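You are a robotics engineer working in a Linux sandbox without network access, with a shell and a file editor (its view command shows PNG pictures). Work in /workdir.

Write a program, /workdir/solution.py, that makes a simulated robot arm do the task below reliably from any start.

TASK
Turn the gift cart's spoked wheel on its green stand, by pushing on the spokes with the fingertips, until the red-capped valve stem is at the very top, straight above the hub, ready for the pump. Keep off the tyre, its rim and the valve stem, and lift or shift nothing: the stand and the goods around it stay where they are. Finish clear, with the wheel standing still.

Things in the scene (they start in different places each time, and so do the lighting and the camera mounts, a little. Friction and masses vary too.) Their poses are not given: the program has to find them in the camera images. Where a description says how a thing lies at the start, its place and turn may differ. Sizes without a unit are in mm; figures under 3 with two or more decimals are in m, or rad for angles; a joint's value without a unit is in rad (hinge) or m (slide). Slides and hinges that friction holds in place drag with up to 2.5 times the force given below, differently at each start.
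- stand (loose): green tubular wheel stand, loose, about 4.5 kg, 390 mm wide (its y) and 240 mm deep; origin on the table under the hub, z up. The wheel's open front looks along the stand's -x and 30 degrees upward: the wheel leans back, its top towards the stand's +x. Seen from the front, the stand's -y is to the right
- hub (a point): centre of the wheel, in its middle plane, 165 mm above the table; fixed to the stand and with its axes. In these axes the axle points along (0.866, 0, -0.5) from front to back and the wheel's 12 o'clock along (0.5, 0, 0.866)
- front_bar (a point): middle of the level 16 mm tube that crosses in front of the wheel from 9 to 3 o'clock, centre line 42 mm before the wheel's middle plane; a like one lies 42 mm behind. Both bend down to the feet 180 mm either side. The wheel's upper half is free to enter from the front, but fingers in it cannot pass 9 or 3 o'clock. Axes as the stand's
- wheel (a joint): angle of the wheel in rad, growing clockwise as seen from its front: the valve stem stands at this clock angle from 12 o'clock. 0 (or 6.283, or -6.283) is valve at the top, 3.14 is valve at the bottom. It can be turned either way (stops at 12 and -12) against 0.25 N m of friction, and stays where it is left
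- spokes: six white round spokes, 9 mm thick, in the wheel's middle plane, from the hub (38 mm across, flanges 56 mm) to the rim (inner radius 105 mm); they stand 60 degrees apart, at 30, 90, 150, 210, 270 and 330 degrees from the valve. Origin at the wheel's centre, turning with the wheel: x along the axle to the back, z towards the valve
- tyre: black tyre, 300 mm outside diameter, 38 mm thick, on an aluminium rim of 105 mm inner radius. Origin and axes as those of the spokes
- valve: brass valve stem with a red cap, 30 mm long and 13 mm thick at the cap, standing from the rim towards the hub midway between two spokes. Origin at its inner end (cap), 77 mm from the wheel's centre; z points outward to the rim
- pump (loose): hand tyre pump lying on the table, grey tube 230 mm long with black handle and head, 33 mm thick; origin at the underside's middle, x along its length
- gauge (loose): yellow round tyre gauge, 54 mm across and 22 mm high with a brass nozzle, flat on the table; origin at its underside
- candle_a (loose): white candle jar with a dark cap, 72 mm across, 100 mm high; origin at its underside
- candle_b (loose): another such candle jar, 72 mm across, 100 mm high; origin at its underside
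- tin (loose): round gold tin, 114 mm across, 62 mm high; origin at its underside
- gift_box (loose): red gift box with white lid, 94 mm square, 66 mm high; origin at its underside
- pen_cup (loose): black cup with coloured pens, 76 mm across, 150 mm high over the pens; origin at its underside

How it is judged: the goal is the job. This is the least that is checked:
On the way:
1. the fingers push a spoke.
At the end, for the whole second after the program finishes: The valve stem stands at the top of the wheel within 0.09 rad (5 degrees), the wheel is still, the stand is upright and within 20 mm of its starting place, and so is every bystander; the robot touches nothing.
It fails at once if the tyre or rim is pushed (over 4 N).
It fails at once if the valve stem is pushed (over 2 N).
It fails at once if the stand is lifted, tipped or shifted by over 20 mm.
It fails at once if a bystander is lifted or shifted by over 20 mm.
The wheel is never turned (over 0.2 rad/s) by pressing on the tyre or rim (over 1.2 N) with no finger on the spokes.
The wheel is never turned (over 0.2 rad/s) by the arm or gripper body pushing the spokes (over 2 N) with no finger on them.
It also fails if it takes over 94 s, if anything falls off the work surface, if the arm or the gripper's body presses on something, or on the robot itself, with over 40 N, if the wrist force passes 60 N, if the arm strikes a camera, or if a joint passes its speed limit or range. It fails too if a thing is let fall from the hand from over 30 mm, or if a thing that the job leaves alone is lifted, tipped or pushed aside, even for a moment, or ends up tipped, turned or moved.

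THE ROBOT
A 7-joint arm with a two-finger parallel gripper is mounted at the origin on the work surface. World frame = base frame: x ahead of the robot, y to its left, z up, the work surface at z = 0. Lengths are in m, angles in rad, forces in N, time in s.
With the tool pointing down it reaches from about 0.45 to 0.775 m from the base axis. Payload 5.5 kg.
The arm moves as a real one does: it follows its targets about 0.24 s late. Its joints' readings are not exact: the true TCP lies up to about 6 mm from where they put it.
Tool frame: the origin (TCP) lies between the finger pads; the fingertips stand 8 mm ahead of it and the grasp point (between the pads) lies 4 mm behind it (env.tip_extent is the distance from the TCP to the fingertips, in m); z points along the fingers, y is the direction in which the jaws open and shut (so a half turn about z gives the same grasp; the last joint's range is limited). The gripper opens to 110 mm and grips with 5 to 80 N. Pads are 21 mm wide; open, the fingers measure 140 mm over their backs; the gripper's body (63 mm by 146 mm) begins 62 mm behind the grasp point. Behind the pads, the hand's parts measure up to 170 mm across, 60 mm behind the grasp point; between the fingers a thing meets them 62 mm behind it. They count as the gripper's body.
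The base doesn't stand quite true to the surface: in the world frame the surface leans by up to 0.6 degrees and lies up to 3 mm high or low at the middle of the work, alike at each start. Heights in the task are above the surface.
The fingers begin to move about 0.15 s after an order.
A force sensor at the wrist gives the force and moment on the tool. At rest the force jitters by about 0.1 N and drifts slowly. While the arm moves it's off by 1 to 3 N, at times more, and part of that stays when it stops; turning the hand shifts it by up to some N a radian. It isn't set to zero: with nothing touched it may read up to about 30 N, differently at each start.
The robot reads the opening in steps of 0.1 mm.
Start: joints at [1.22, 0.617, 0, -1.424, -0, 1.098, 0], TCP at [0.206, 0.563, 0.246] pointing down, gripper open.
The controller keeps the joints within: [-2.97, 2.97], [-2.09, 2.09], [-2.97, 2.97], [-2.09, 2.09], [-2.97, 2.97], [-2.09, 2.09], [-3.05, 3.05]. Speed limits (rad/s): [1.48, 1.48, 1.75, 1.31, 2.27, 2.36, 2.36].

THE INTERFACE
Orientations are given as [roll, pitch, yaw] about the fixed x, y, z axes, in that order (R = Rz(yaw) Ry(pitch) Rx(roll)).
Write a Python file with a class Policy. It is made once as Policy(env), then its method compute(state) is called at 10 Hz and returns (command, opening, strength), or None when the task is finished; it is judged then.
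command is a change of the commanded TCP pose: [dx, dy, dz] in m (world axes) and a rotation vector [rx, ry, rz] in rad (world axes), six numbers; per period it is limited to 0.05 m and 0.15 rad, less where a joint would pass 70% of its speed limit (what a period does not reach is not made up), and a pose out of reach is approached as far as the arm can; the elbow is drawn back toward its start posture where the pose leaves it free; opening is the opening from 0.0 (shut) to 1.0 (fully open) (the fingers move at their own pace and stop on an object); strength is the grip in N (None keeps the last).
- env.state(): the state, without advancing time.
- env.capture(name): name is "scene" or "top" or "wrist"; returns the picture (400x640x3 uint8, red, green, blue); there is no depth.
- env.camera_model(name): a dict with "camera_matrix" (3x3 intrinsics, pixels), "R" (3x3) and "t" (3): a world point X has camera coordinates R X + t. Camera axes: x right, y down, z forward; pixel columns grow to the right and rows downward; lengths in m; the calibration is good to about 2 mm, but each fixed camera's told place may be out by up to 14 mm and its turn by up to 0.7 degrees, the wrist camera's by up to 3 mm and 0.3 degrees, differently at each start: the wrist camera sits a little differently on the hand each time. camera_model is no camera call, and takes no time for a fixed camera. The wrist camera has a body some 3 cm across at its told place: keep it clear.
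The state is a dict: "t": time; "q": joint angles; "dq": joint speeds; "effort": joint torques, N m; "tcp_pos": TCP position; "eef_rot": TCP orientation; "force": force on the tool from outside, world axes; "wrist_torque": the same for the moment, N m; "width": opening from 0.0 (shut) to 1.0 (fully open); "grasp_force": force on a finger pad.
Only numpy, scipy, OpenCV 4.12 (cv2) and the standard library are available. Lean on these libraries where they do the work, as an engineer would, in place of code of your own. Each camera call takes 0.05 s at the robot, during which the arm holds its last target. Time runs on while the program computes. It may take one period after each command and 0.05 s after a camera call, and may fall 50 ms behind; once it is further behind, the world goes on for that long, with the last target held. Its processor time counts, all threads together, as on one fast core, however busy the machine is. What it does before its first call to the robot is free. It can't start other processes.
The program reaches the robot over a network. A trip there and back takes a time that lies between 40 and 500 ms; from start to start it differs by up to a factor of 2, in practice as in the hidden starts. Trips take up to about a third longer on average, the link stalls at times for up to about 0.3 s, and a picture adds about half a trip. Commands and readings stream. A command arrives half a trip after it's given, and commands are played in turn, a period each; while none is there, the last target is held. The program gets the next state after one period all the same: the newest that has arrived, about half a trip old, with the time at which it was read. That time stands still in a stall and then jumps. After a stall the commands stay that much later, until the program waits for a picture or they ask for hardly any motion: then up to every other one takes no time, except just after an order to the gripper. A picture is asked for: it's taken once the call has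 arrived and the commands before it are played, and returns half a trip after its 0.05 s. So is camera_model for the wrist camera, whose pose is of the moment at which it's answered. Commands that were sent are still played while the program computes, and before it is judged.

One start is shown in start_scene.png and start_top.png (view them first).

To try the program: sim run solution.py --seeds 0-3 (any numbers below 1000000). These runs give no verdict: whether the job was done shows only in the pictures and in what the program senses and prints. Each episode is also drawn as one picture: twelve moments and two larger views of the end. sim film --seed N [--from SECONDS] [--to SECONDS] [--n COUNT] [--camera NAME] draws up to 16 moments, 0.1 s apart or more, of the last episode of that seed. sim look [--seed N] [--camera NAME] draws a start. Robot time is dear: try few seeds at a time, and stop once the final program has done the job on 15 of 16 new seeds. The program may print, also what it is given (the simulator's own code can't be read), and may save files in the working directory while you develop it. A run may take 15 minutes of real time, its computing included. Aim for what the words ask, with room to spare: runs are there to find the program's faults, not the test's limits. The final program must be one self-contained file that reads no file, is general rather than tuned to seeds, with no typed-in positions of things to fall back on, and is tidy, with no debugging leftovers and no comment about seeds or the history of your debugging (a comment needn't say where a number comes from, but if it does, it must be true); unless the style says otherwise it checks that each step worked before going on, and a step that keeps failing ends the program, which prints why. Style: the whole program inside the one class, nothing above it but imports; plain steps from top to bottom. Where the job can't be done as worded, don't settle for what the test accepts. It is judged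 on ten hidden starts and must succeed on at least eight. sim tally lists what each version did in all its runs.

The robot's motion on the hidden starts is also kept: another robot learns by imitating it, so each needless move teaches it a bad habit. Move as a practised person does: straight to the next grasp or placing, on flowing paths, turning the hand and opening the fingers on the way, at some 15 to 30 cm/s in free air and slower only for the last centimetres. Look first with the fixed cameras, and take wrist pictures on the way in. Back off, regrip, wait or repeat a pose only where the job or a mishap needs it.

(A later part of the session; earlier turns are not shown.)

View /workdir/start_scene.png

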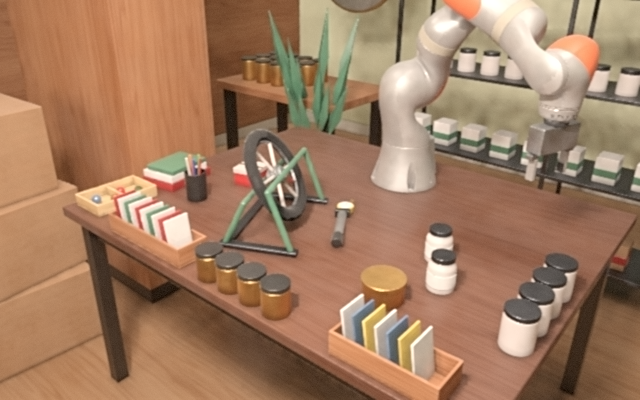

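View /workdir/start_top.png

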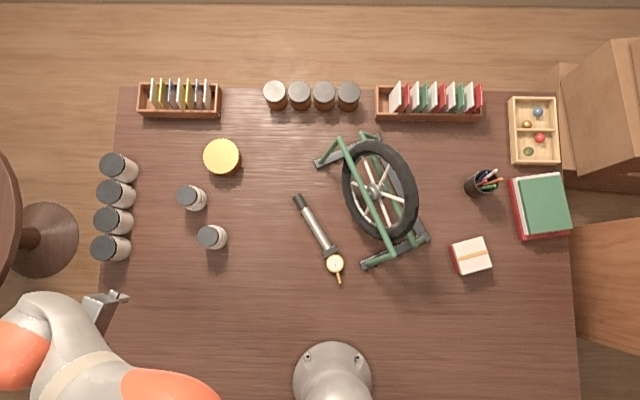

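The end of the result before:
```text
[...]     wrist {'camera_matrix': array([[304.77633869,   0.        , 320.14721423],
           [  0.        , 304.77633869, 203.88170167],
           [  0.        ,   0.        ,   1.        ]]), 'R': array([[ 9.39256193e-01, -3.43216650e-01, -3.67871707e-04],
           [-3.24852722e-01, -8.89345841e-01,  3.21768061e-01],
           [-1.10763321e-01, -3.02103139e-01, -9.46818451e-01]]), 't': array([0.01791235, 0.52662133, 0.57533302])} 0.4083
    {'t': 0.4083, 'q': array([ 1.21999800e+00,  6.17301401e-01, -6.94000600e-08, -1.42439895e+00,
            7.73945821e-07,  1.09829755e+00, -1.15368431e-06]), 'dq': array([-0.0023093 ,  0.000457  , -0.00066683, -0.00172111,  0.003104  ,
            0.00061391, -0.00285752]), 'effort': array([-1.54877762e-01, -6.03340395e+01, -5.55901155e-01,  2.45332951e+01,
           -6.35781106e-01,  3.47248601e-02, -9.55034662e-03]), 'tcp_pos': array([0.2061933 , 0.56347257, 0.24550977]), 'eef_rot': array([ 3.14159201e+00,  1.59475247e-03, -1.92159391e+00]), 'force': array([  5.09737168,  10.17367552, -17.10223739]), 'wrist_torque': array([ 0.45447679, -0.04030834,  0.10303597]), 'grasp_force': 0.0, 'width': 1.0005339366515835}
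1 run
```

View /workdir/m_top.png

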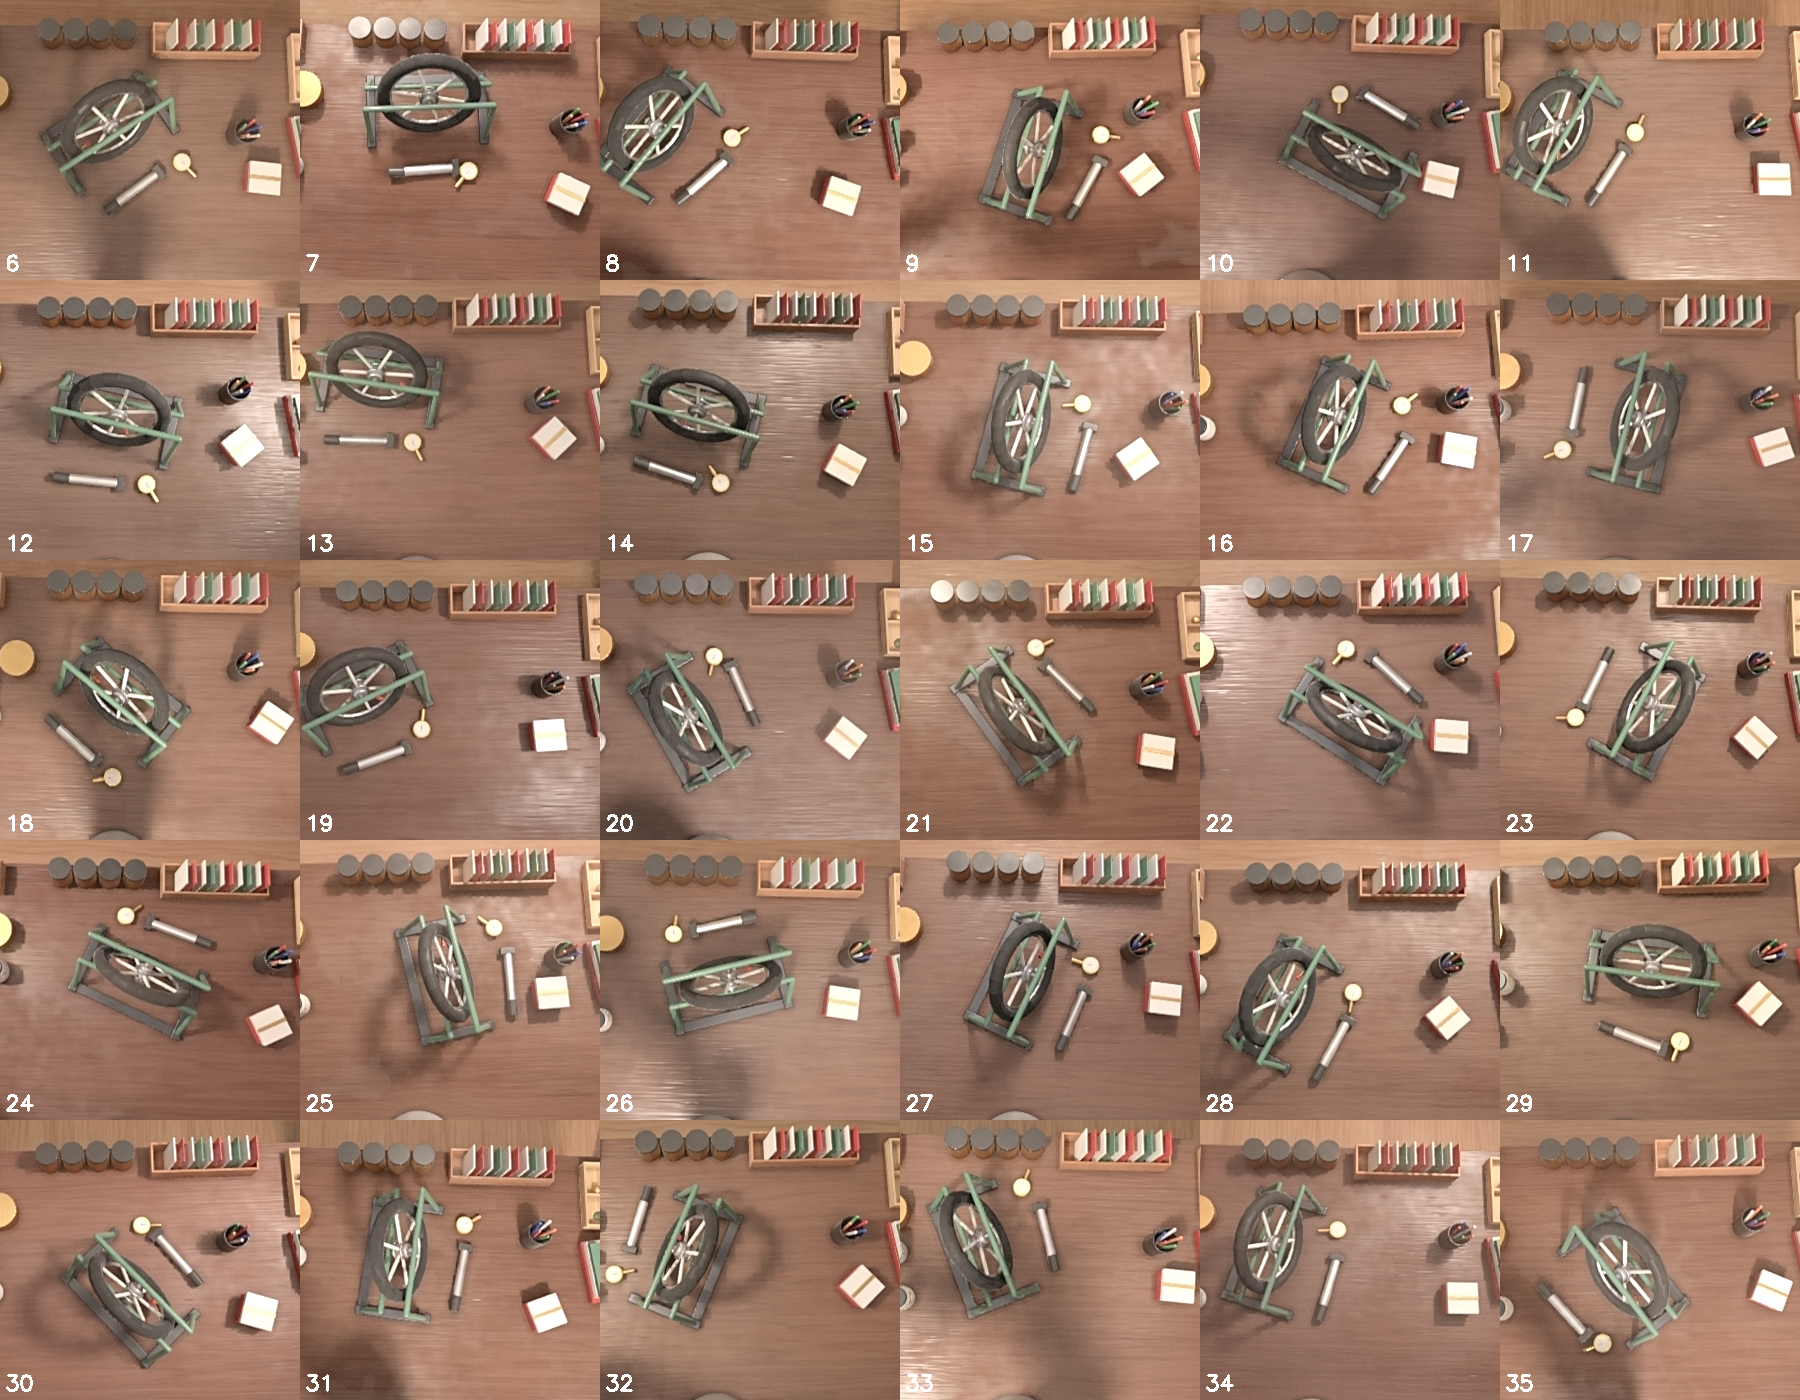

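```bash
cd /workdir; mkdir -p dev; mv probe* m_*.png dev/; cat > dev/coarse.py <<'E'
import cv2,numpy as np,pickle,glob,time
from scipy.optimize import minimize
from scipy.ndimage import map_coordinates
d=pickle.load(open(glob.glob('dev/probe_*.pkl')[0],'rb'))
cam=d['top'][1]
def proj(c,P):
    X=P@c['R'].T+c['t']; return (X@c['camera_matrix'].T)[...,:2]/X[...,2:]
AX=np.array([.866,0,-.5]);UP=np.array([.5,0,.866]);RT=np.array([0,-1.,0]);H=np.array([0,0,.165])
bar=np.linspace(H-.042*AX+.18*RT,H-.042*AX-.18*RT,24)
legs=np.vstack([np.linspace(H-.042*AX+s*.18*RT,[-.1,-s*.18,.02],5) for s in(1,-1)])
a=np.linspace(-np.pi,np.pi,32,endpoint=False)
tyre=H+.131*(np.outer(np.cos(a),UP)+np.outer(np.sin(a),RT))
def place(P,x,y,yaw):
    c,s=np.cos(yaw),np.sin(yaw)
    return P@np.array([[c,s,0],[-s,c,0],[0,0,1]])+np.stack([x,y,0*x],-1)[...,None,:]
def find(img,cam):
    f=img.astype(np.float32)+8
    g=np.clip(((f[...,1]-f[...,0])/f.sum(2))/0.04,0,1)
    lab=f.sum(2)
    dark=np.clip(1-(np.abs(f[...,0]-f[...,2])+np.abs(f[...,0]-f[...,1]))/lab/.15,0,1)*(lab<400)*(1-g)
    G=cv2.GaussianBlur(g,(0,0),2);D=cv2.GaussianBlur(dark,(0,0),2)
    def smp(M,P,x,y,yaw):
        uv=proj(cam,place(P,x,y,yaw)); return map_coordinates(M,[uv[...,1],uv[...,0]],order=1).mean(-1)
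    def score(x,y,yaw): return (smp(G,bar,x,y,yaw)+.5*smp(G,legs,x,y,yaw))*smp(D,tyre,x,y,yaw)
    X,Y=np.mgrid[.35:.8:.015,-.35:.35:.015].reshape(2,-1)
    best=[]
    for yaw in np.arange(0,6.28,.13):
        s=score(X,Y,yaw);k=s.argmax();best.append((s[k],X[k],Y[k],yaw))
    best.sort(reverse=True)
    r=minimize(lambda p:-score(*p),best[0][1:],method='Nelder-Mead',options=dict(initial_simplex=np.array(best[0][1:])+np.vstack([np.zeros(3),np.diag([.01,.01,.08])]),xatol=1e-3,fatol=1e-3))
    alt=max(b[0] for b in best if np.cos(b[3]-r.x[2])<0.7)
    return r.x,-r.fun,best[0][0],alt,g,dark
if __name__=='__main__':
  out=[]
  for s,i in enumerate(list(range(1,13,2))+list(range(14,44))):
    im=cv2.imread(f'pics/look_{i}.png');t=time.time()
    p,sc,b,alt,g,dk=find(im[...,::-1],cam)
    print(s,p.round(3),round(np.hypot(*p[:2]),3),round((np.degrees(p[2]-np.arctan2(p[1],p[0]))+180)%360-180),round(sc,2),round(b,2),round(alt,2),round(time.time()-t,2))
    for P,c in((bar,(0,0,255)),(legs,(255,0,255)),(tyre,(0,255,255))):
        for u in proj(cam,place(P,*p)): cv2.circle(im,tuple(int(round(v)) for v in u),1,c,-1)
    out.append(im[80:300,220:480])
  cv2.imwrite('dev/o.png',np.vstack([np.hstack(out[k:k+6]) for k in range(0,36,6)]))
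E
python3 dev/coarse.py
```

View /workdir/dev/o.png

```text
0 [ 0.639 -0.074  0.042] 0.643 9 0.36 0.28 0.06 0.51
1 [ 0.589 -0.086  5.613] 0.596 -30 0.27 0.24 0.07 0.53
2 [ 5.98e-01 -3.00e-03  4.69e+00] 0.598 -91 0.16 0.14 0.03 0.51
3 [ 0.646 -0.104  6.081] 0.654 -2 0.32 0.25 0.1 0.52
4 [ 0.525 -0.083  2.463] 0.531 150 0.17 0.16 0.05 0.51
5 [0.586 0.012 0.031] 0.586 1 0.49 0.42 0.1 0.51
6 [0.583 0.006 0.563] 0.583 32 0.17 0.12 0.05 0.56
7 [ 0.663 -0.05   0.026] 0.665 6 0.19 0.18 0.06 0.52
8 [0.581 0.161 0.884] 0.603 35 0.29 0.24 0.06 0.55
9 [ 0.516 -0.064  1.247] 0.52 79 0.13 0.1 0.05 0.53
10 [ 0.487 -0.13   2.632] 0.504 166 0.16 0.14 0.05 0.55
11 [0.58  0.155 1.068] 0.601 46 0.24 0.21 0.04 0.55
12 [ 0.559 -0.02   6.034] 0.56 -12 0.37 0.31 0.09 0.69
13 [0.675 0.104 6.115] 0.683 -18 0.19 0.14 0.07 0.64
14 [0.571 0.036 5.993] 0.573 -20 0.15 0.14 0.05 0.53
15 [ 0.539 -0.033  1.31 ] 0.54 79 0.19 0.17 0.03 0.55
16 [ 0.555 -0.068  1.15 ] 0.559 73 0.26 0.22 0.04 0.53
17 [ 0.541 -0.082  4.447] 0.548 -97 0.26 0.23 0.04 0.54
18 [ 0.558 -0.026  5.574] 0.558 -38 0.4 0.38 0.08 0.54
19 [0.573 0.145 0.438] 0.591 11 0.27 0.22 0.07 0.57
20 [0.492 0.067 2.093] 0.496 112 0.38 0.35 0.12 0.56
21 [ 0.518 -0.015  2.184] 0.518 127 0.16 0.13 0.03 0.56
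22 [ 0.498 -0.116  2.568] 0.512 160 0.35 0.31 0.08 0.56
23 [ 0.528 -0.116  4.203] 0.541 -107 0.26 0.18 0.05 0.5
24 [ 0.559 -0.078  2.684] 0.564 162 0.19 0.16 0.04 0.51
25 [ 0.568 -0.099  1.791] 0.576 112 0.15 0.11 0.02 0.49
26 [ 0.539 -0.053  3.36 ] 0.541 -162 0.19 0.16 0.05 0.5
27 [ 0.565 -0.037  1.111] 0.566 67 0.33 0.26 0.08 0.49
28 [0.494 0.085 1.058] 0.502 51 0.44 0.4 0.08 0.49
29 [ 0.582 -0.113  6.131] 0.592 2 0.22 0.14 0.06 0.51
30 [ 0.445 -0.057  2.323] 0.449 140 0.24 0.22 0.04 0.53
31 [0.569 0.03  1.433] 0.57 79 0.29 0.24 0.08 0.55
32 [0.565 0.078 4.319] 0.57 -120 0.23 0.19 0.04 0.5
33 [0.598 0.093 1.932] 0.605 102 0.26 0.21 0.06 0.49
34 [0.593 0.11  1.248] 0.603 61 0.09 0.07 0.04 0.5
35 [ 0.505 -0.034  5.351] 0.506 -50 0.25 0.22 0.04 0.51
```

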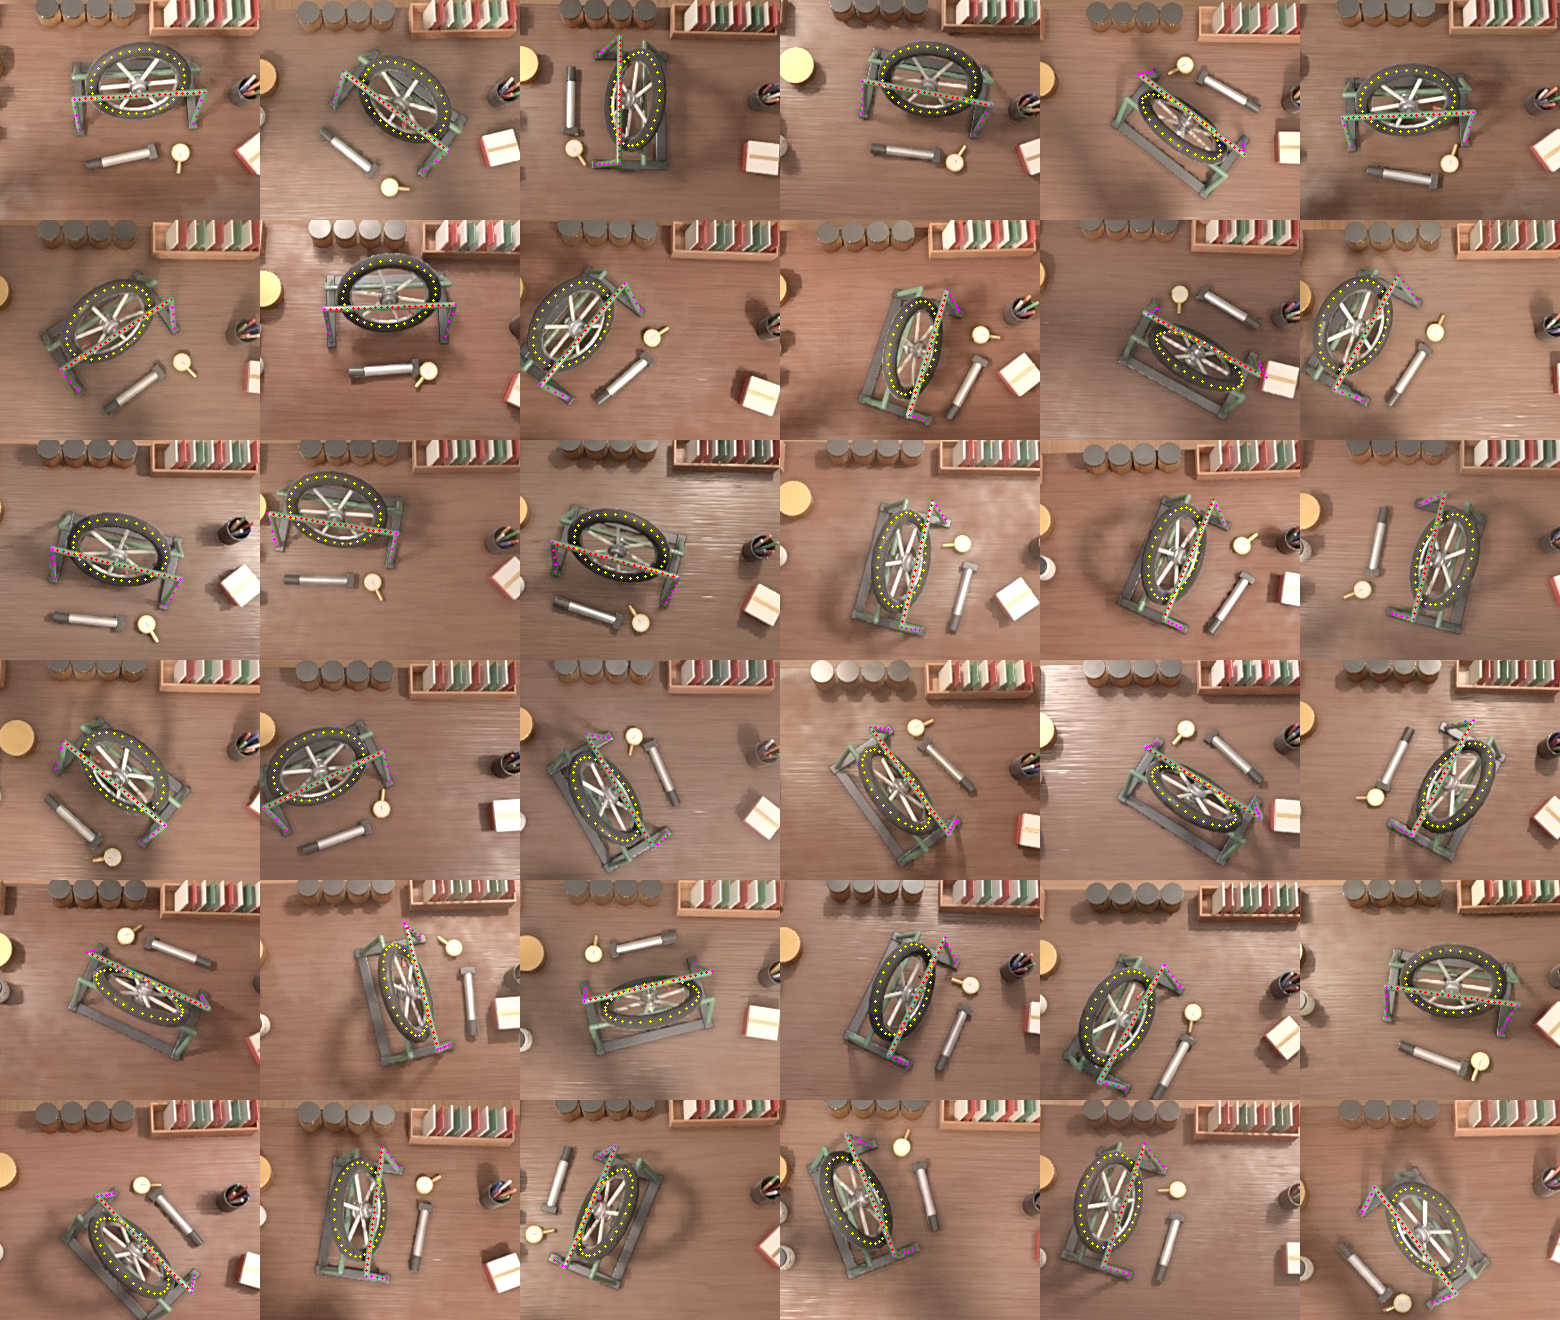

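```bash
cd /workdir; cat > dev/kin.py <<'E'
import numpy as np
from scipy.spatial.transform import Rotation as Ro
def ik(p,R):
    w=p-.276*R[:,2]-[0,0,.36];d=np.linalg.norm(w)
    q1=np.arctan2(w[1],w[0]);q4=-np.arccos(np.clip((d*d-.42**2-.4**2)/(2*.42*.4),-1,1))
    q2=np.arccos(w[2]/d)-np.arctan2(.4*np.sin(-q4),.42+.4*np.cos(q4))
    M=Ro.from_euler('ZY',[q1,q2-q4]).as_matrix().T@R
    q5,q6,q7=Ro.from_matrix(M).as_euler('ZYZ')
    return np.array([q1,q2,0,q4,q5,q6,q7])
def frame(yaw): # columns: right, up(12), front
    return Ro.from_euler('z',yaw).as_matrix()@np.array([[0,-1,0],[.5,0,.866],[-.866,0,.5]]).T
def hand(W,b,psi):
    # camera-down: tool x = up, z = into the wheel
    R0=np.array([[0,1,0],[1,0,0],[0,0,-1.]]).T
    return W@Ro.from_euler('ZX',[-psi,-b]).as_matrix()@R0
if __name__=='__main__':
    print(ik(np.array([0.2061933,0.56347257,0.24550977]),Ro.from_euler('xyz',[3.14159201,1.59475247e-03,-1.92159391]).as_matrix()))
    np.set_printoptions(linewidth=200,suppress=True)
    for h,d in((0,.56),(0,.66),(15,.56),(30,.57),(50,.5),(80,.52),(110,.5),(110,.6),(140,.45),(165,.56),(180,.56)):
      for b in(25,32):
       for psi in (-25,0,25):
        W=frame(np.radians(h));R=hand(W,np.radians(b),np.radians(psi));H=np.array([d,0,.165])
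        Q=np.degrees([ik(H+W@[.068*np.sin(f),.068*np.cos(f),0]-s*R[:,2],R) for f in np.radians([-70,-35,0,35,70]) for s in(-.01,.04)]+[ik(H+W@[0,.06,0]-.1*R[:,2],R)])
        Q[:,6]%=360
        print(h,d,b,psi,'q4',Q[:,3].min().round(),Q[:,3].max().round(),'q5',Q[:,4].min().round(),Q[:,4].max().round(),'q6',Q[:,5].min().round(),Q[:,5].max().round(),'q7',Q[:,6].min().round(),Q[:,6].max().round())
E
python3 dev/kin.py
```

```text
[ 1.21999796e+00  6.16754277e-01  0.00000000e+00 -1.42391667e+00
  7.23797485e-07  1.09932695e+00 -1.10801119e-06]
0 0.56 25 -25 q4 -123.0 -114.0 q5 -117.0 -51.0 q6 10.0 21.0 q7 214.0 273.0
0 0.56 25 0 q4 -121.0 -114.0 q5 -89.0 89.0 q6 5.0 16.0 q7 84.0 276.0
0 0.56 25 25 q4 -123.0 -114.0 q5 51.0 117.0 q6 10.0 21.0 q7 87.0 146.0
0 0.56 32 -25 q4 -118.0 -109.0 q5 -64.0 -38.0 q6 14.0 32.0 q7 202.0 232.0
0 0.56 32 0 q4 -115.0 -108.0 q5 -19.0 19.0 q6 12.0 28.0 q7 155.0 205.0
0 0.56 32 25 q4 -118.0 -109.0 q5 38.0 64.0 q6 14.0 32.0 q7 128.0 158.0
0 0.66 25 -25 q4 -107.0 -97.0 q5 -69.0 -42.0 q6 10.0 23.0 q7 203.0 234.0
0 0.66 25 0 q4 -105.0 -96.0 q5 -27.0 27.0 q6 9.0 20.0 q7 148.0 212.0
0 0.66 25 25 q4 -107.0 -97.0 q5 42.0 69.0 q6 10.0 23.0 q7 126.0 157.0
0 0.66 32 -25 q4 -101.0 -92.0 q5 -47.0 -32.0 q6 19.0 34.0 q7 192.0 214.0
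0 0.66 32 0 q4 -98.0 -90.0 q5 -9.0 9.0 q6 20.0 32.0 q7 165.0 195.0
0 0.66 32 25 q4 -101.0 -92.0 q5 32.0 47.0 q6 19.0 34.0 q7 146.0 168.0
15 0.56 25 -25 q4 -126.0 -116.0 q5 -131.0 143.0 q6 1.0 11.0 q7 37.0 356.0
15 0.56 25 0 q4 -123.0 -112.0 q5 35.0 97.0 q6 7.0 22.0 q7 73.0 129.0
15 0.56 25 25 q4 -122.0 -109.0 q5 54.0 90.0 q6 21.0 35.0 q7 97.0 127.0
15 0.56 32 -25 q4 -121.0 -112.0 q5 -69.0 -18.0 q6 5.0 23.0 q7 160.0 225.0
15 0.56 32 0 q4 -118.0 -107.0 q5 18.0 38.0 q6 12.0 31.0 q7 120.0 152.0
15 0.56 32 25 q4 -116.0 -104.0 q5 41.0 63.0 q6 24.0 43.0 q7 122.0 139.0
30 0.57 25 -25 q4 -127.0 -112.0 q5 44.0 139.0 q6 7.0 17.0 q7 23.0 356.0
30 0.57 25 0 q4 -121.0 -105.0 q5 45.0 79.0 q6 18.0 34.0 q7 74.0 104.0
30 0.57 25 25 q4 -117.0 -100.0 q5 50.0 73.0 q6 32.0 48.0 q7 98.0 117.0
30 0.57 32 -25 q4 -123.0 -109.0 q5 -20.0 46.0 q6 2.0 21.0 q7 81.0 158.0
30 0.57 32 0 q4 -116.0 -101.0 q5 29.0 46.0 q6 19.0 39.0 q7 104.0 121.0
30 0.57 32 25 q4 -111.0 -95.0 q5 40.0 56.0 q6 35.0 54.0 q7 115.0 127.0
50 0.5 25 -25 q4 -136.0 -116.0 q5 56.0 101.0 q6 24.0 36.0 q7 8.0 49.0
50 0.5 25 0 q4 -127.0 -108.0 q5 46.0 71.0 q6 32.0 49.0 q7 57.0 80.0
50 0.5 25 25 q4 -120.0 -100.0 q5 44.0 61.0 q6 44.0 62.0 q7 85.0 101.0
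50 0.5 32 -25 q4 -134.0 -115.0 q5 39.0 92.0 q6 15.0 31.0 q7 21.0 70.0
50 0.5 32 0 q4 -124.0 -105.0 q5 34.0 54.0 q6 29.0 49.0 q7 76.0 93.0
50 0.5 32 25 q4 -117.0 -95.0 q5 36.0 49.0 q6 46.0 65.0 q7 98.0 110.0
80 0.52 25 -25 q4 -121.0 -99.0 q5 46.0 61.0 q6 44.0 59.0 q7 12.0 31.0
80 0.52 25 0 q4 -113.0 -89.0 q5 37.0 46.0 q6 52.0 70.0 q7 49.0 63.0
80 0.52 25 25 q4 -105.0 -77.0 q5 34.0 40.0 q6 63.0 82.0 q7 77.0 89.0
80 0.52 32 -25 q4 -123.0 -101.0 q5 41.0 59.0 q6 36.0 53.0 q7 18.0 38.0
80 0.52 32 0 q4 -113.0 -89.0 q5 30.0 39.0 q6 48.0 67.0 q7 58.0 70.0
80 0.52 32 25 q4 -103.0 -74.0 q5 28.0 33.0 q6 63.0 84.0 q7 84.0 94.0
110 0.5 25 -25 q4 -108.0 -87.0 q5 35.0 41.0 q6 63.0 79.0 q7 3.0 16.0
110 0.5 25 0 q4 -102.0 -78.0 q5 27.0 31.0 q6 68.0 86.0 q7 35.0 46.0
110 0.5 25 25 q4 -95.0 -66.0 q5 22.0 26.0 q6 77.0 97.0 q7 63.0 73.0
110 0.5 32 -25 q4 -113.0 -92.0 q5 33.0 40.0 q6 55.0 71.0 q7 4.0 18.0
110 0.5 32 0 q4 -105.0 -81.0 q5 23.0 26.0 q6 62.0 81.0 q7 39.0 50.0
110 0.5 32 25 q4 -96.0 -66.0 q5 17.0 20.0 q6 75.0 96.0 q7 67.0 76.0
110 0.6 25 -25 q4 -91.0 -65.0 q5 35.0 39.0 q6 68.0 83.0 q7 11.0 24.0
110 0.6 25 0 q4 -84.0 -52.0 q5 28.0 31.0 q6 75.0 93.0 q7 41.0 54.0
110 0.6 25 25 q4 -75.0 -33.0 q5 23.0 27.0 q6 86.0 108.0 q7 68.0 81.0
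110 0.6 32 -25 q4 -96.0 -72.0 q5 33.0 38.0 q6 60.0 75.0 q7 12.0 25.0
110 0.6 32 0 q4 -87.0 -57.0 q5 23.0 25.0 q6 69.0 88.0 q7 45.0 56.0
110 0.6 32 25 q4 -75.0 -33.0 q5 18.0 21.0 q6 84.0 107.0 q7 71.0 82.0
140 0.45 25 -25 q4 -101.0 -85.0 q5 21.0 29.0 q6 75.0 92.0 q7 348.0 360.0
140 0.45 25 0 q4 -98.0 -80.0 q5 13.0 20.0 q6 77.0 95.0 q7 17.0 28.0
140 0.45 25 25 q4 -93.0 -71.0 q5 7.0 14.0 q6 83.0 103.0 q7 45.0 55.0
140 0.45 32 -25 q4 -106.0 -92.0 q5 22.0 29.0 q6 68.0 84.0 q7 347.0 359.0
140 0.45 32 0 q4 -102.0 -85.0 q5 12.0 17.0 q6 70.0 89.0 q7 19.0 30.0
140 0.45 32 25 q4 -96.0 -74.0 q5 4.0 9.0 q6 78.0 99.0 q7 48.0 57.0
165 0.56 25 -25 q4 -69.0 -46.0 q5 12.0 18.0 q6 96.0 113.0 q7 341.0 351.0
165 0.56 25 0 q4 -69.0 -44.0 q5 4.0 10.0 q6 95.0 114.0 q7 6.0 16.0
165 0.56 25 25 q4 -65.0 -36.0 q5 -4.0 2.0 q6 99.0 121.0 q7 30.0 40.0
165 0.56 32 -25 q4 -75.0 -57.0 q5 13.0 19.0 q6 87.0 103.0 q7 339.0 350.0
165 0.56 32 0 q4 -75.0 -55.0 q5 3.0 8.0 q6 86.0 104.0 q7 6.0 16.0
165 0.56 32 25 q4 -70.0 -46.0 q5 -7.0 -1.0 q6 91.0 112.0 q7 31.0 40.0
180 0.56 25 -25 q4 -66.0 -40.0 q5 5.0 11.0 q6 98.0 118.0 q7 331.0 341.0
180 0.56 25 0 q4 -67.0 -43.0 q5 -3.0 3.0 q6 97.0 116.0 q7 0.0 357.0
180 0.56 25 25 q4 -66.0 -40.0 q5 -11.0 -5.0 q6 98.0 118.0 q7 19.0 29.0
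180 0.56 32 -25 q4 -71.0 -51.0 q5 7.0 13.0 q6 90.0 109.0 q7 330.0 339.0
180 0.56 32 0 q4 -73.0 -54.0 q5 -3.0 3.0 q6 88.0 105.0 q7 0.0 357.0
180 0.56 32 25 q4 -71.0 -51.0 q5 -13.0 -7.0 q6 90.0 109.0 q7 21.0 30.0
```

```bash
cd /workdir; for s in $(seq 36 79); do sim look --seed $s --camera top >/dev/null; done; cat > dev/dist.py <<'E'
import sys;sys.path.insert(0,'dev')
from coarse import *
ref=d['top'][0]
sift=cv2.SIFT_create(contrastThreshold=.02);m=np.zeros((400,640),np.uint8);m[70:125,110:600]=255;m[140:280,70:135]=255;m[335:,280:385]=255;m[90:240,510:590]=255
k0,d0=sift.detectAndCompute(ref,m)
res=[]
for s,i in enumerate(list(range(1,13,2))+list(range(14,88))):
    im=cv2.imread(f'pics/look_{i}.png')[...,::-1].copy()
    k1,d1=sift.detectAndCompute(im,None)
    mm=[a for a,b in cv2.BFMatcher().knnMatch(d0,d1,k=2) if a.distance<.8*b.distance]
    A,inl=cv2.estimateAffinePartial2D(np.float32([k1[a.trainIdx].pt for a in mm]),np.float32([k0[a.queryIdx].pt for a in mm]))
    p,sc,b,alt,g,dk=find(cv2.warpAffine(im,A,(640,400)),cam)
    res.append((s,*p,np.hypot(*p[:2]),(np.degrees(p[2]-np.arctan2(p[1],p[0]))+180)%360-180,sc,alt,inl.sum()))
res=np.array(res);np.save('dev/dist.npy',res);np.set_printoptions(suppress=True,precision=3,linewidth=150)
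print(res[np.argsort(abs(res[:,5]))])
E
python3 dev/dist.py
```

```text
[[   5.       0.581    0.012    0.023    0.581    0.113    0.52     0.104  100.   ]
 [  29.       0.581   -0.08     6.103    0.587   -2.48     0.215    0.063   25.   ]
 [   3.       0.634   -0.072    6.102    0.638   -3.93     0.345    0.103   17.   ]
 [   7.       0.668   -0.014    0.051    0.669    4.171    0.187    0.058   15.   ]
 [  37.       0.605    0.055    0.173    0.608    4.668    0.379    0.076   79.   ]
 [   0.       0.639   -0.074    0.042    0.643    9.024    0.359    0.064  325.   ]
 [  19.       0.578    0.148    0.44     0.596   10.844    0.292    0.081    9.   ]
 [  12.       0.559   -0.022    6.047    0.559  -11.22     0.384    0.094    8.   ]
 [  55.       0.676    0.01     6.089    0.676  -11.978    0.301    0.069   46.   ]
 [  64.       0.594    0.008    6.083    0.594  -12.254    0.265    0.063   57.   ]
 [  14.       0.554    0.037    6.019    0.555  -18.913    0.149    0.057    6.   ]
 [  13.       0.671    0.115    6.102    0.681  -20.103    0.203    0.059   40.   ]
 [  50.       0.626    0.063    0.464    0.63    20.807    0.368    0.064   16.   ]
 [  74.       0.539   -0.125    5.661    0.554  -22.586    0.424    0.076   28.   ]
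 [   1.       0.594   -0.082    5.596    0.599  -31.501    0.304    0.071   48.   ]
 [   6.       0.589    0.008    0.576    0.589   32.173    0.172    0.052   13.   ]
 [  77.       0.522    0.042    0.659    0.523   33.229    0.419    0.117   66.   ]
 [   8.       0.569    0.16     0.92     0.591   36.989    0.323    0.058    5.   ]
 [  76.       0.605   -0.071    5.484    0.609  -39.123    0.181    0.061    8.   ]
 [  59.       0.526    0.105    0.883    0.536   39.298    0.117    0.053   22.   ]
 [  18.       0.541    0.       5.597    0.541  -39.336    0.428    0.082   10.   ]
 [  53.       0.569    0.035    5.653    0.57   -39.613    0.257    0.084    5.   ]
 [  39.       0.593   -0.069    5.428    0.597  -42.338    0.147    0.042   10.   ]
 [  11.       0.585    0.187    1.054    0.615   42.641    0.268    0.054    8.   ]
 [  78.       0.499   -0.144    5.233    0.519  -44.091    0.412    0.101   44.   ]
 [  28.       0.497    0.109    1.081    0.509   49.552    0.456    0.094    6.   ]
 [  44.       0.553    0.088    5.532    0.56   -52.148    0.335    0.058   35.   ]
 [  35.       0.511   -0.015    5.334    0.511  -52.635    0.241    0.036    9.   ]
 [  48.       0.564   -0.123    5.12     0.578  -54.321    0.4      0.102   40.   ]
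 [  72.       0.457    0.025    1.04     0.458   56.454    0.029    0.018   28.   ]
 [  34.       0.59     0.123    1.27     0.602   60.989    0.102    0.039    8.   ]
 [  27.       0.547   -0.017    1.135    0.547   66.781    0.348    0.086   11.   ]
 [  60.       0.591   -0.204    4.757    0.625  -68.395    0.146    0.044   14.   ]
 [  16.       0.565   -0.038    1.128    0.566   68.442    0.281    0.048   10.   ]
 [  79.       0.537    0.038    1.281    0.538   69.327    0.15     0.048   13.   ]
 [  43.       0.487   -0.138    4.757    0.507  -71.575    0.374    0.088   43.   ]
 [  49.       0.599    0.07     5.116    0.603  -73.558    0.262    0.064   20.   ]
 [  61.       0.49    -0.108    4.76     0.501  -74.831    0.372    0.067   13.   ]
 [  69.       0.589    0.044    5.039    0.59   -75.522    0.041    0.014    6.   ]
 [  65.       0.568   -0.01     1.311    0.568   76.161    0.246    0.06     7.   ]
 [  54.       0.452    0.066    1.475    0.457   76.205    0.081    0.035   16.   ]
 [   9.       0.518   -0.06     1.225    0.521   76.767    0.138    0.047   84.   ]
 [  15.       0.528   -0.011    1.33     0.528   77.455    0.194    0.039    4.   ]
 [  31.       0.578    0.017    1.451    0.578   81.435    0.331    0.073    7.   ]
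 [  51.       0.543   -0.164    4.525    0.568  -83.933    0.431    0.086   87.   ]
 [  63.       0.526    0.122    5.02     0.54   -85.438    0.103    0.02    20.   ]
 [  67.       0.636    0.024    1.543    0.636   86.274    0.252    0.09    71.   ]
 [  70.       0.496   -0.048    4.635    0.498  -88.904    0.261    0.112    4.   ]
 [   2.       0.598   -0.003    4.716    0.598  -89.485    0.171    0.033   37.   ]
 [  47.       0.55     0.253    2.026    0.606   91.399    0.324    0.066   12.   ]
 [  75.       0.541   -0.103    4.467    0.551  -93.256    0.258    0.052   11.   ]
 [  62.       0.558    0.171    2.001    0.583   97.624    0.211    0.047   12.   ]
 [  17.       0.535   -0.057    4.47     0.538  -97.853    0.261    0.048   72.   ]
 [  58.       0.593   -0.054    4.478    0.596  -98.217    0.123    0.023   16.   ]
 [  68.       0.568    0.016    4.549    0.568 -100.964    0.257    0.096   10.   ]
 [  33.       0.577    0.116    1.962    0.589  101.055    0.253    0.076   39.   ]
 [  23.       0.513   -0.111    4.232    0.525 -105.332    0.282    0.059   12.   ]
 [  25.       0.548   -0.093    1.765    0.556  110.794    0.158    0.02    12.   ]
 [  20.       0.477    0.052    2.1      0.48   114.069    0.394    0.118    5.   ]
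 [  40.       0.512    0.09     2.21     0.52   116.727    0.104    0.048   80.   ]
 [  32.       0.547    0.084    4.295    0.553 -122.653    0.224    0.039   60.   ]
 [  73.       0.539   -0.121    3.914    0.552 -123.083    0.211    0.04     8.   ]
 [  21.       0.526   -0.031    2.174    0.526  127.883    0.166    0.033   12.   ]
 [  57.       0.564    0.013    2.272    0.565  128.885    0.197    0.053   50.   ]
 [  41.       0.518    0.081    4.156    0.524 -130.762    0.018    0.012   15.   ]
 [  45.       0.556   -0.036    2.322    0.558  136.788    0.144    0.031   34.   ]
 [  36.       0.485   -0.047    2.3      0.488  137.267    0.155    0.032    8.   ]
 [  56.       0.561   -0.02     3.851    0.561 -137.349    0.219    0.05    44.   ]
 [  30.       0.456   -0.045    2.299    0.459  137.393    0.246    0.035    9.   ]
 [  52.       0.601   -0.02     3.84     0.601 -138.076    0.2      0.06    10.   ]
 [  71.       0.426    0.155    2.857    0.453  143.687    0.065    0.022   29.   ]
 [   4.       0.534   -0.065    2.479    0.538  148.933    0.181    0.048   13.   ]
 [  22.       0.499   -0.088    2.56     0.507  156.691    0.339    0.076   24.   ]
 [  66.       0.487    0.011    3.527    0.487 -159.207    0.304    0.113   15.   ]
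 [  24.       0.565   -0.054    2.714    0.567  160.952    0.204    0.049   39.   ]
 [  42.       0.713   -0.301    3.064    0.774 -161.511    0.197    0.125    4.   ]
 [  26.       0.535   -0.039    3.387    0.536 -161.716    0.197    0.058   16.   ]
 [  46.       0.463    0.046    3.003    0.465  166.445    0.224    0.082   15.   ]
 [  10.       0.472   -0.139    2.668    0.492  169.253    0.161    0.044   46.   ]
 [  38.       0.516    0.074    3.146    0.522  172.117    0.141    0.021    7.   ]]
```

```bash
cd /workdir; cat > dev/plan.py <<'E'
import sys;sys.path.insert(0,'dev')
from kin import *
import itertools
a=np.linspace(-np.pi,np.pi,120)
ring=np.c_[np.sin(a),np.cos(a),0*a]
obs=np.vstack([ring*.131,ring*.108+[0,0,.01],np.linspace([-.18,0,.042],[.18,0,.042],70)]);rad=np.r_[[.019]*120,[.003]*120,[.008]*70]
def sdf(P,lo,hi): return np.linalg.norm(np.maximum(0,np.maximum(lo-P,P-hi)),axis=-1)
def clear(p,R):
    P=(obs-p)@R
    return (sdf(P,np.array([-.0315,-.073,-.14]),np.array([.0315,.073,-.066]))-rad).min(),(sdf(P,np.array([-.0105,-.015,-.07]),np.array([.0105,.015,.008]))-rad).min()
def hw(b,psi,g): return Ro.from_euler('ZXY',[-psi,-b,g],degrees=True).as_matrix()@np.array([[0,1,0],[1,0,0],[0,0,-1.]]).T
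C={}
F=np.radians([-77,-50,-25,0,25,50,77])
for c in itertools.product((18,22,26,30,34),range(-30,31,10),(-10,-5,0,5,10)):
    R=hw(*c);dep=.001+.015*np.tan(np.radians(c[0]))
    P=[.068*np.array([np.sin(f),np.cos(f),0])+dep*R[:,2] for f in F]
    C[c]=(R,P,np.min([clear(p,R) for p in P],0))
for b in (18,22,26,30,34):
  for g in (0,5,10,-5): print(b,g,[tuple(int(v) for v in (C[b,p,g][2]*1e3).round()) for p in (0,10,20,30)])
D=np.load('dev/dist.npy')
for s,x,y,yaw,d,h,*_ in D[np.argsort(abs(D[:,5]))]:
    W=frame(yaw);H=np.array([x,y,.165]);best=[]
    for c,(R,P,cl) in C.items():
        if cl.min()<.008: continue
        Rw=W@R
        Q=np.degrees([ik(H+W@p-s_*Rw[:,2],Rw) for p in P[::3] for s_ in (0,.04)]+[ik(H+W@[0,.04,0]-.09*Rw[:,2],Rw)])
        m=np.array([119.7+Q[:,3].min(),-Q[:,3].max()-20,Q[:,5].min()-8,119.7-Q[:,5].max(),(174-abs(Q[:,6]).max())/2, (60-np.ptp(Q[:,6]))/3])
        best.append((min(m.min(),6)+min(cl.min()*1e3,14)*.5,c,m.round(),(cl*1e3).round()))
    best.sort(key=lambda b:-b[0]);print(int(s),round(d,3),round(h),*best[0][1:])
E
python3 dev/plan.py
```

```text
18 0 [(17, 9), (13, 7), (9, 4), (4, 2)]
18 5 [(10, 9), (6, 6), (2, 3), (-3, 0)]
18 10 [(3, 9), (-1, 5), (-6, 2), (-8, -2)]
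18 -5 [(10, 9), (16, 7), (16, 5), (11, 3)]
22 0 [(18, 11), (13, 9), (8, 6), (3, 4)]
22 5 [(11, 11), (6, 9), (1, 6), (-5, 2)]
22 10 [(4, 11), (-1, 8), (-7, 4), (-8, 1)]
22 -5 [(11, 11), (18, 9), (15, 7), (10, 5)]
26 0 [(19, 14), (13, 11), (7, 9), (1, 6)]
26 5 [(12, 13), (6, 11), (0, 8), (-6, 5)]
26 10 [(5, 11), (-1, 10), (-7, 7), (-8, 3)]
26 -5 [(12, 13), (13, 12), (14, 10), (8, 8)]
30 0 [(14, 12), (13, 12), (7, 11), (-1, 8)]
30 5 [(9, 11), (6, 11), (-1, 10), (-8, 7)]
30 10 [(4, 10), (-1, 10), (-8, 9), (-8, 5)]
30 -5 [(9, 11), (8, 11), (9, 11), (7, 10)]
34 0 [(9, 11), (9, 11), (6, 11), (-2, 10)]
34 5 [(4, 10), (4, 10), (-1, 10), (-8, 9)]
34 10 [(0, 8), (-2, 8), (-8, 8), (-8, 8)]
34 -5 [(4, 10), (4, 9), (5, 10), (4, 9)]
5 0.581 0 (30, 0, 5) [ 5. 86.  0. 97.  1.  4.] [ 9. 11.]
29 0.587 -2 (30, -10, 0) [ 6. 85.  0. 96.  2.  6.] [13. 12.]
3 0.638 -4 (30, 0, -5) [14. 76.  5. 93.  7. 10.] [ 9. 11.]
7 0.669 4 (30, 0, 5) [20. 70.  8. 91.  6. 11.] [ 9. 11.]
37 0.608 5 (30, 10, 0) [ 9. 82.  3. 95.  5.  9.] [13. 12.]
0 0.643 9 (30, 10, 0) [15. 74.  7. 91. 10. 13.] [13. 12.]
19 0.596 11 (30, 10, 0) [ 7. 83.  5. 92. 14. 12.] [13. 12.]
12 0.559 -11 (34, -10, 0) [ 4. 86.  8. 87. 12. 12.] [ 9. 11.]
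55 0.676 -12 (30, 0, 0) [20. 69.  8. 91.  7. 12.] [14. 12.]
64 0.594 -12 (30, -10, 0) [ 6. 83.  6. 91. 16. 12.] [13. 12.]
14 0.555 -19 (34, -10, 0) [ 3. 85. 11. 83. 18. 14.] [ 9. 11.]
13 0.681 -20 (26, 0, 0) [16. 70.  6. 92. 22. 14.] [19. 14.]
50 0.63 21 (30, 0, 0) [11. 76.  7. 90. 20. 14.] [14. 12.]
74 0.554 -23 (34, -10, 0) [ 3. 84. 13. 81. 21. 14.] [ 9. 11.]
1 0.599 -32 (30, 0, 0) [ 6. 77. 12. 84. 30. 15.] [14. 12.]
6 0.589 32 (30, 10, 0) [ 7. 76. 18. 77. 29. 15.] [13. 12.]
77 0.523 33 (34, 10, 0) [-1. 84. 18. 75. 28. 15.] [ 9. 11.]
8 0.591 37 (30, 10, 0) [ 8. 73. 22. 74. 31. 16.] [13. 12.]
76 0.609 -39 (26, 0, 0) [ 6. 74. 17. 80. 38. 14.] [19. 14.]
59 0.536 39 (34, 10, 0) [ 2. 79. 22. 71. 30. 16.] [ 9. 11.]
18 0.541 -39 (34, -10, 0) [ 3. 78. 23. 71. 30. 16.] [ 9. 11.]
53 0.57 -40 (30, -10, 0) [ 5. 75. 23. 73. 33. 15.] [13. 12.]
39 0.597 -42 (30, 0, 0) [ 7. 73. 19. 77. 36. 15.] [14. 12.]
11 0.615 43 (26, 0, 0) [ 8. 71. 20. 77. 40. 14.] [19. 14.]
78 0.519 -44 (34, -10, 0) [ 1. 80. 24. 69. 33. 16.] [ 9. 11.]
28 0.509 50 (34, 10, 0) [ 0. 79. 27. 66. 36. 16.] [ 9. 11.]
44 0.56 -52 (30, -10, 0) [ 7. 71. 31. 64. 38. 16.] [13. 12.]
35 0.511 -53 (34, -10, 0) [ 1. 77. 29. 64. 37. 16.] [ 9. 11.]
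48 0.578 -54 (30, 0, 0) [ 7. 70. 26. 69. 42. 15.] [14. 12.]
72 0.458 56 (30, 10, 0) [-8. 86. 30. 63. 43. 15.] [13. 12.]
34 0.602 61 (26, 0, 0) [12. 63. 33. 63. 47. 15.] [19. 14.]
27 0.547 67 (30, 0, 0) [ 6. 70. 33. 62. 48. 15.] [14. 12.]
60 0.625 -68 (26, 0, 0) [19. 54. 39. 57. 49. 16.] [19. 14.]
16 0.566 68 (26, 0, 0) [ 9. 66. 37. 59. 51. 15.] [19. 14.]
79 0.538 69 (30, 10, 0) [ 9. 65. 41. 54. 45. 16.] [13. 12.]
43 0.507 -72 (30, -10, 0) [ 5. 70. 41. 54. 46. 16.] [13. 12.]
49 0.603 -74 (26, 0, 0) [17. 55. 42. 54. 51. 16.] [19. 14.]
61 0.501 -75 (30, -10, 0) [ 5. 69. 42. 52. 47. 16.] [13. 12.]
69 0.59 -76 (26, 0, 0) [16. 57. 43. 53. 52. 16.] [19. 14.]
65 0.568 76 (26, 0, 0) [13. 61. 42. 54. 53. 16.] [19. 14.]
54 0.457 76 (30, 10, 0) [-1. 77. 41. 53. 49. 16.] [13. 12.]
9 0.521 77 (30, 10, 0) [ 9. 65. 44. 50. 47. 16.] [13. 12.]
15 0.528 77 (26, 0, 0) [ 6. 68. 42. 54. 55. 16.] [19. 14.]
31 0.578 81 (26, 0, 0) [17. 56. 46. 50. 54. 16.] [19. 14.]
51 0.568 -84 (26, 0, 0) [16. 57. 47. 48. 55. 16.] [19. 14.]
63 0.54 -85 (26, 0, 0) [12. 62. 47. 49. 57. 16.] [19. 14.]
67 0.636 86 (26, 0, 0) [30. 38. 53. 43. 53. 16.] [19. 14.]
70 0.498 -89 (26, 0, 0) [ 7. 68. 47. 48. 59. 16.] [19. 14.]
2 0.598 -89 (26, 0, 0) [24. 46. 53. 43. 55. 16.] [19. 14.]
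47 0.606 91 (26, 0, 0) [26. 43. 54. 41. 55. 16.] [19. 14.]
75 0.551 -93 (26, 0, 0) [17. 55. 52. 43. 58. 16.] [19. 14.]
62 0.583 98 (26, 0, 0) [26. 45. 57. 39. 58. 16.] [19. 14.]
17 0.538 -98 (26, 0, 0) [18. 55. 54. 41. 60. 16.] [19. 14.]
58 0.596 -98 (26, 0, 0) [28. 41. 58. 37. 58. 16.] [19. 14.]
68 0.568 -101 (26, 0, 0) [24. 47. 58. 37. 59. 16.] [19. 14.]
33 0.589 101 (26, 0, 0) [28. 41. 59. 36. 58. 16.] [19. 14.]
23 0.525 -105 (26, 0, 0) [19. 55. 58. 38. 62. 16.] [19. 14.]
25 0.556 111 (26, 0, 0) [27. 45. 63. 32. 62. 16.] [19. 14.]
20 0.48 114 (26, 0, 0) [15. 61. 59. 36. 65. 16.] [19. 14.]
40 0.52 117 (26, 0, 0) [24. 51. 63. 32. 65. 16.] [19. 14.]
32 0.553 -123 (26, 0, 0) [33. 40. 69. 26. 65. 16.] [19. 14.]
73 0.552 -123 (26, 0, 0) [33. 41. 69. 26. 66. 16.] [19. 14.]
21 0.526 128 (26, 0, 0) [30. 46. 69. 26. 68. 16.] [19. 14.]
57 0.565 129 (26, 0, 0) [38. 35. 73. 22. 67. 16.] [19. 14.]
41 0.524 -131 (26, 0, 0) [31. 45. 70. 25. 69. 16.] [19. 14.]
45 0.558 137 (26, 0, 0) [41. 34. 76. 19. 69. 16.] [19. 14.]
36 0.488 137 (26, 0, 0) [27. 53. 70. 26. 71. 16.] [19. 14.]
56 0.561 -137 (26, 0, 0) [42. 33. 76. 18. 70. 16.] [19. 14.]
30 0.459 137 (26, 0, 0) [22. 59. 67. 28. 72. 16.] [19. 14.]
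52 0.601 -138 (26, 0, 0) [51. 19. 81. 12. 68. 16.] [19. 14.]
71 0.453 144 (26, 0, 0) [23. 59. 69. 27. 74. 16.] [19. 14.]
4 0.538 149 (26, 0, 0) [42. 38. 78. 17. 74. 16.] [19. 14.]
22 0.507 157 (26, 0, 0) [38. 44. 77. 18. 77. 17.] [19. 14.]
66 0.487 -159 (26, 0, 0) [34. 48. 76. 20. 78. 17.] [19. 14.]
24 0.567 161 (26, 0, 0) [53. 25. 85.  9. 77. 16.] [19. 14.]
42 0.774 -162 (26, 0, 0) [120. -20. 116. -11.  75.  17.] [19. 14.]
26 0.536 -162 (26, 0, 0) [45. 35. 82. 13. 78. 17.] [19. 14.]
46 0.465 166 (26, 0, 0) [31. 52. 75. 21. 80. 17.] [19. 14.]
10 0.492 169 (26, 0, 0) [36. 46. 78. 18. 81. 17.] [19. 14.]
38 0.522 172 (26, 0, 0) [43. 37. 82. 14. 82. 17.] [19. 14.]
```

```bash
cd /workdir; cat > dev/feat.py <<'E'
import cv2,numpy as np
out=[]
for s in (41,69,72,54,71,5,42,59):
    im=cv2.imread(f'pics/look_{s+8 if s>5 else 2*s+1}.png')
    L=np.log(cv2.GaussianBlur(im,(0,0),.7).astype(np.float32)+8)
    gr=L[...,1]-L[...,2];gb=L[...,1]-L[...,0];t=np.median(gr[120:330,150:500]);v=L.mean(2);tv=np.median(v[120:330,150:500])
    print(s,t,np.median(gb[120:330,150:500]))
    g=np.clip((gr+gb-.1)/.15,0,1)*np.clip((gr+.12)/.08,0,1)
    dk=np.clip((gr-t-.05)/.1,0,1)*np.clip((tv+.15-v)/.2,0,1)*(1-g)
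    c=lambda a:cv2.cvtColor((a*255).astype(np.uint8),8)
    out.append(np.vstack([a[80:300,220:450] for a in (im,c(g),c(dk))]))
cv2.imwrite('dev/o.png',np.hstack(out))
E
python3 dev/feat.py
```

View /workdir/dev/o.png

```text
41 -0.25741196 0.18384933
69 -0.2810812 0.17351103
72 -0.2699194 0.17095757
54 -0.28768206 0.17807531
71 -0.2623644 0.15718555
5 -0.26381445 0.1769309
42 -0.23995066 0.11954546
59 -0.27304077 0.16566706
```

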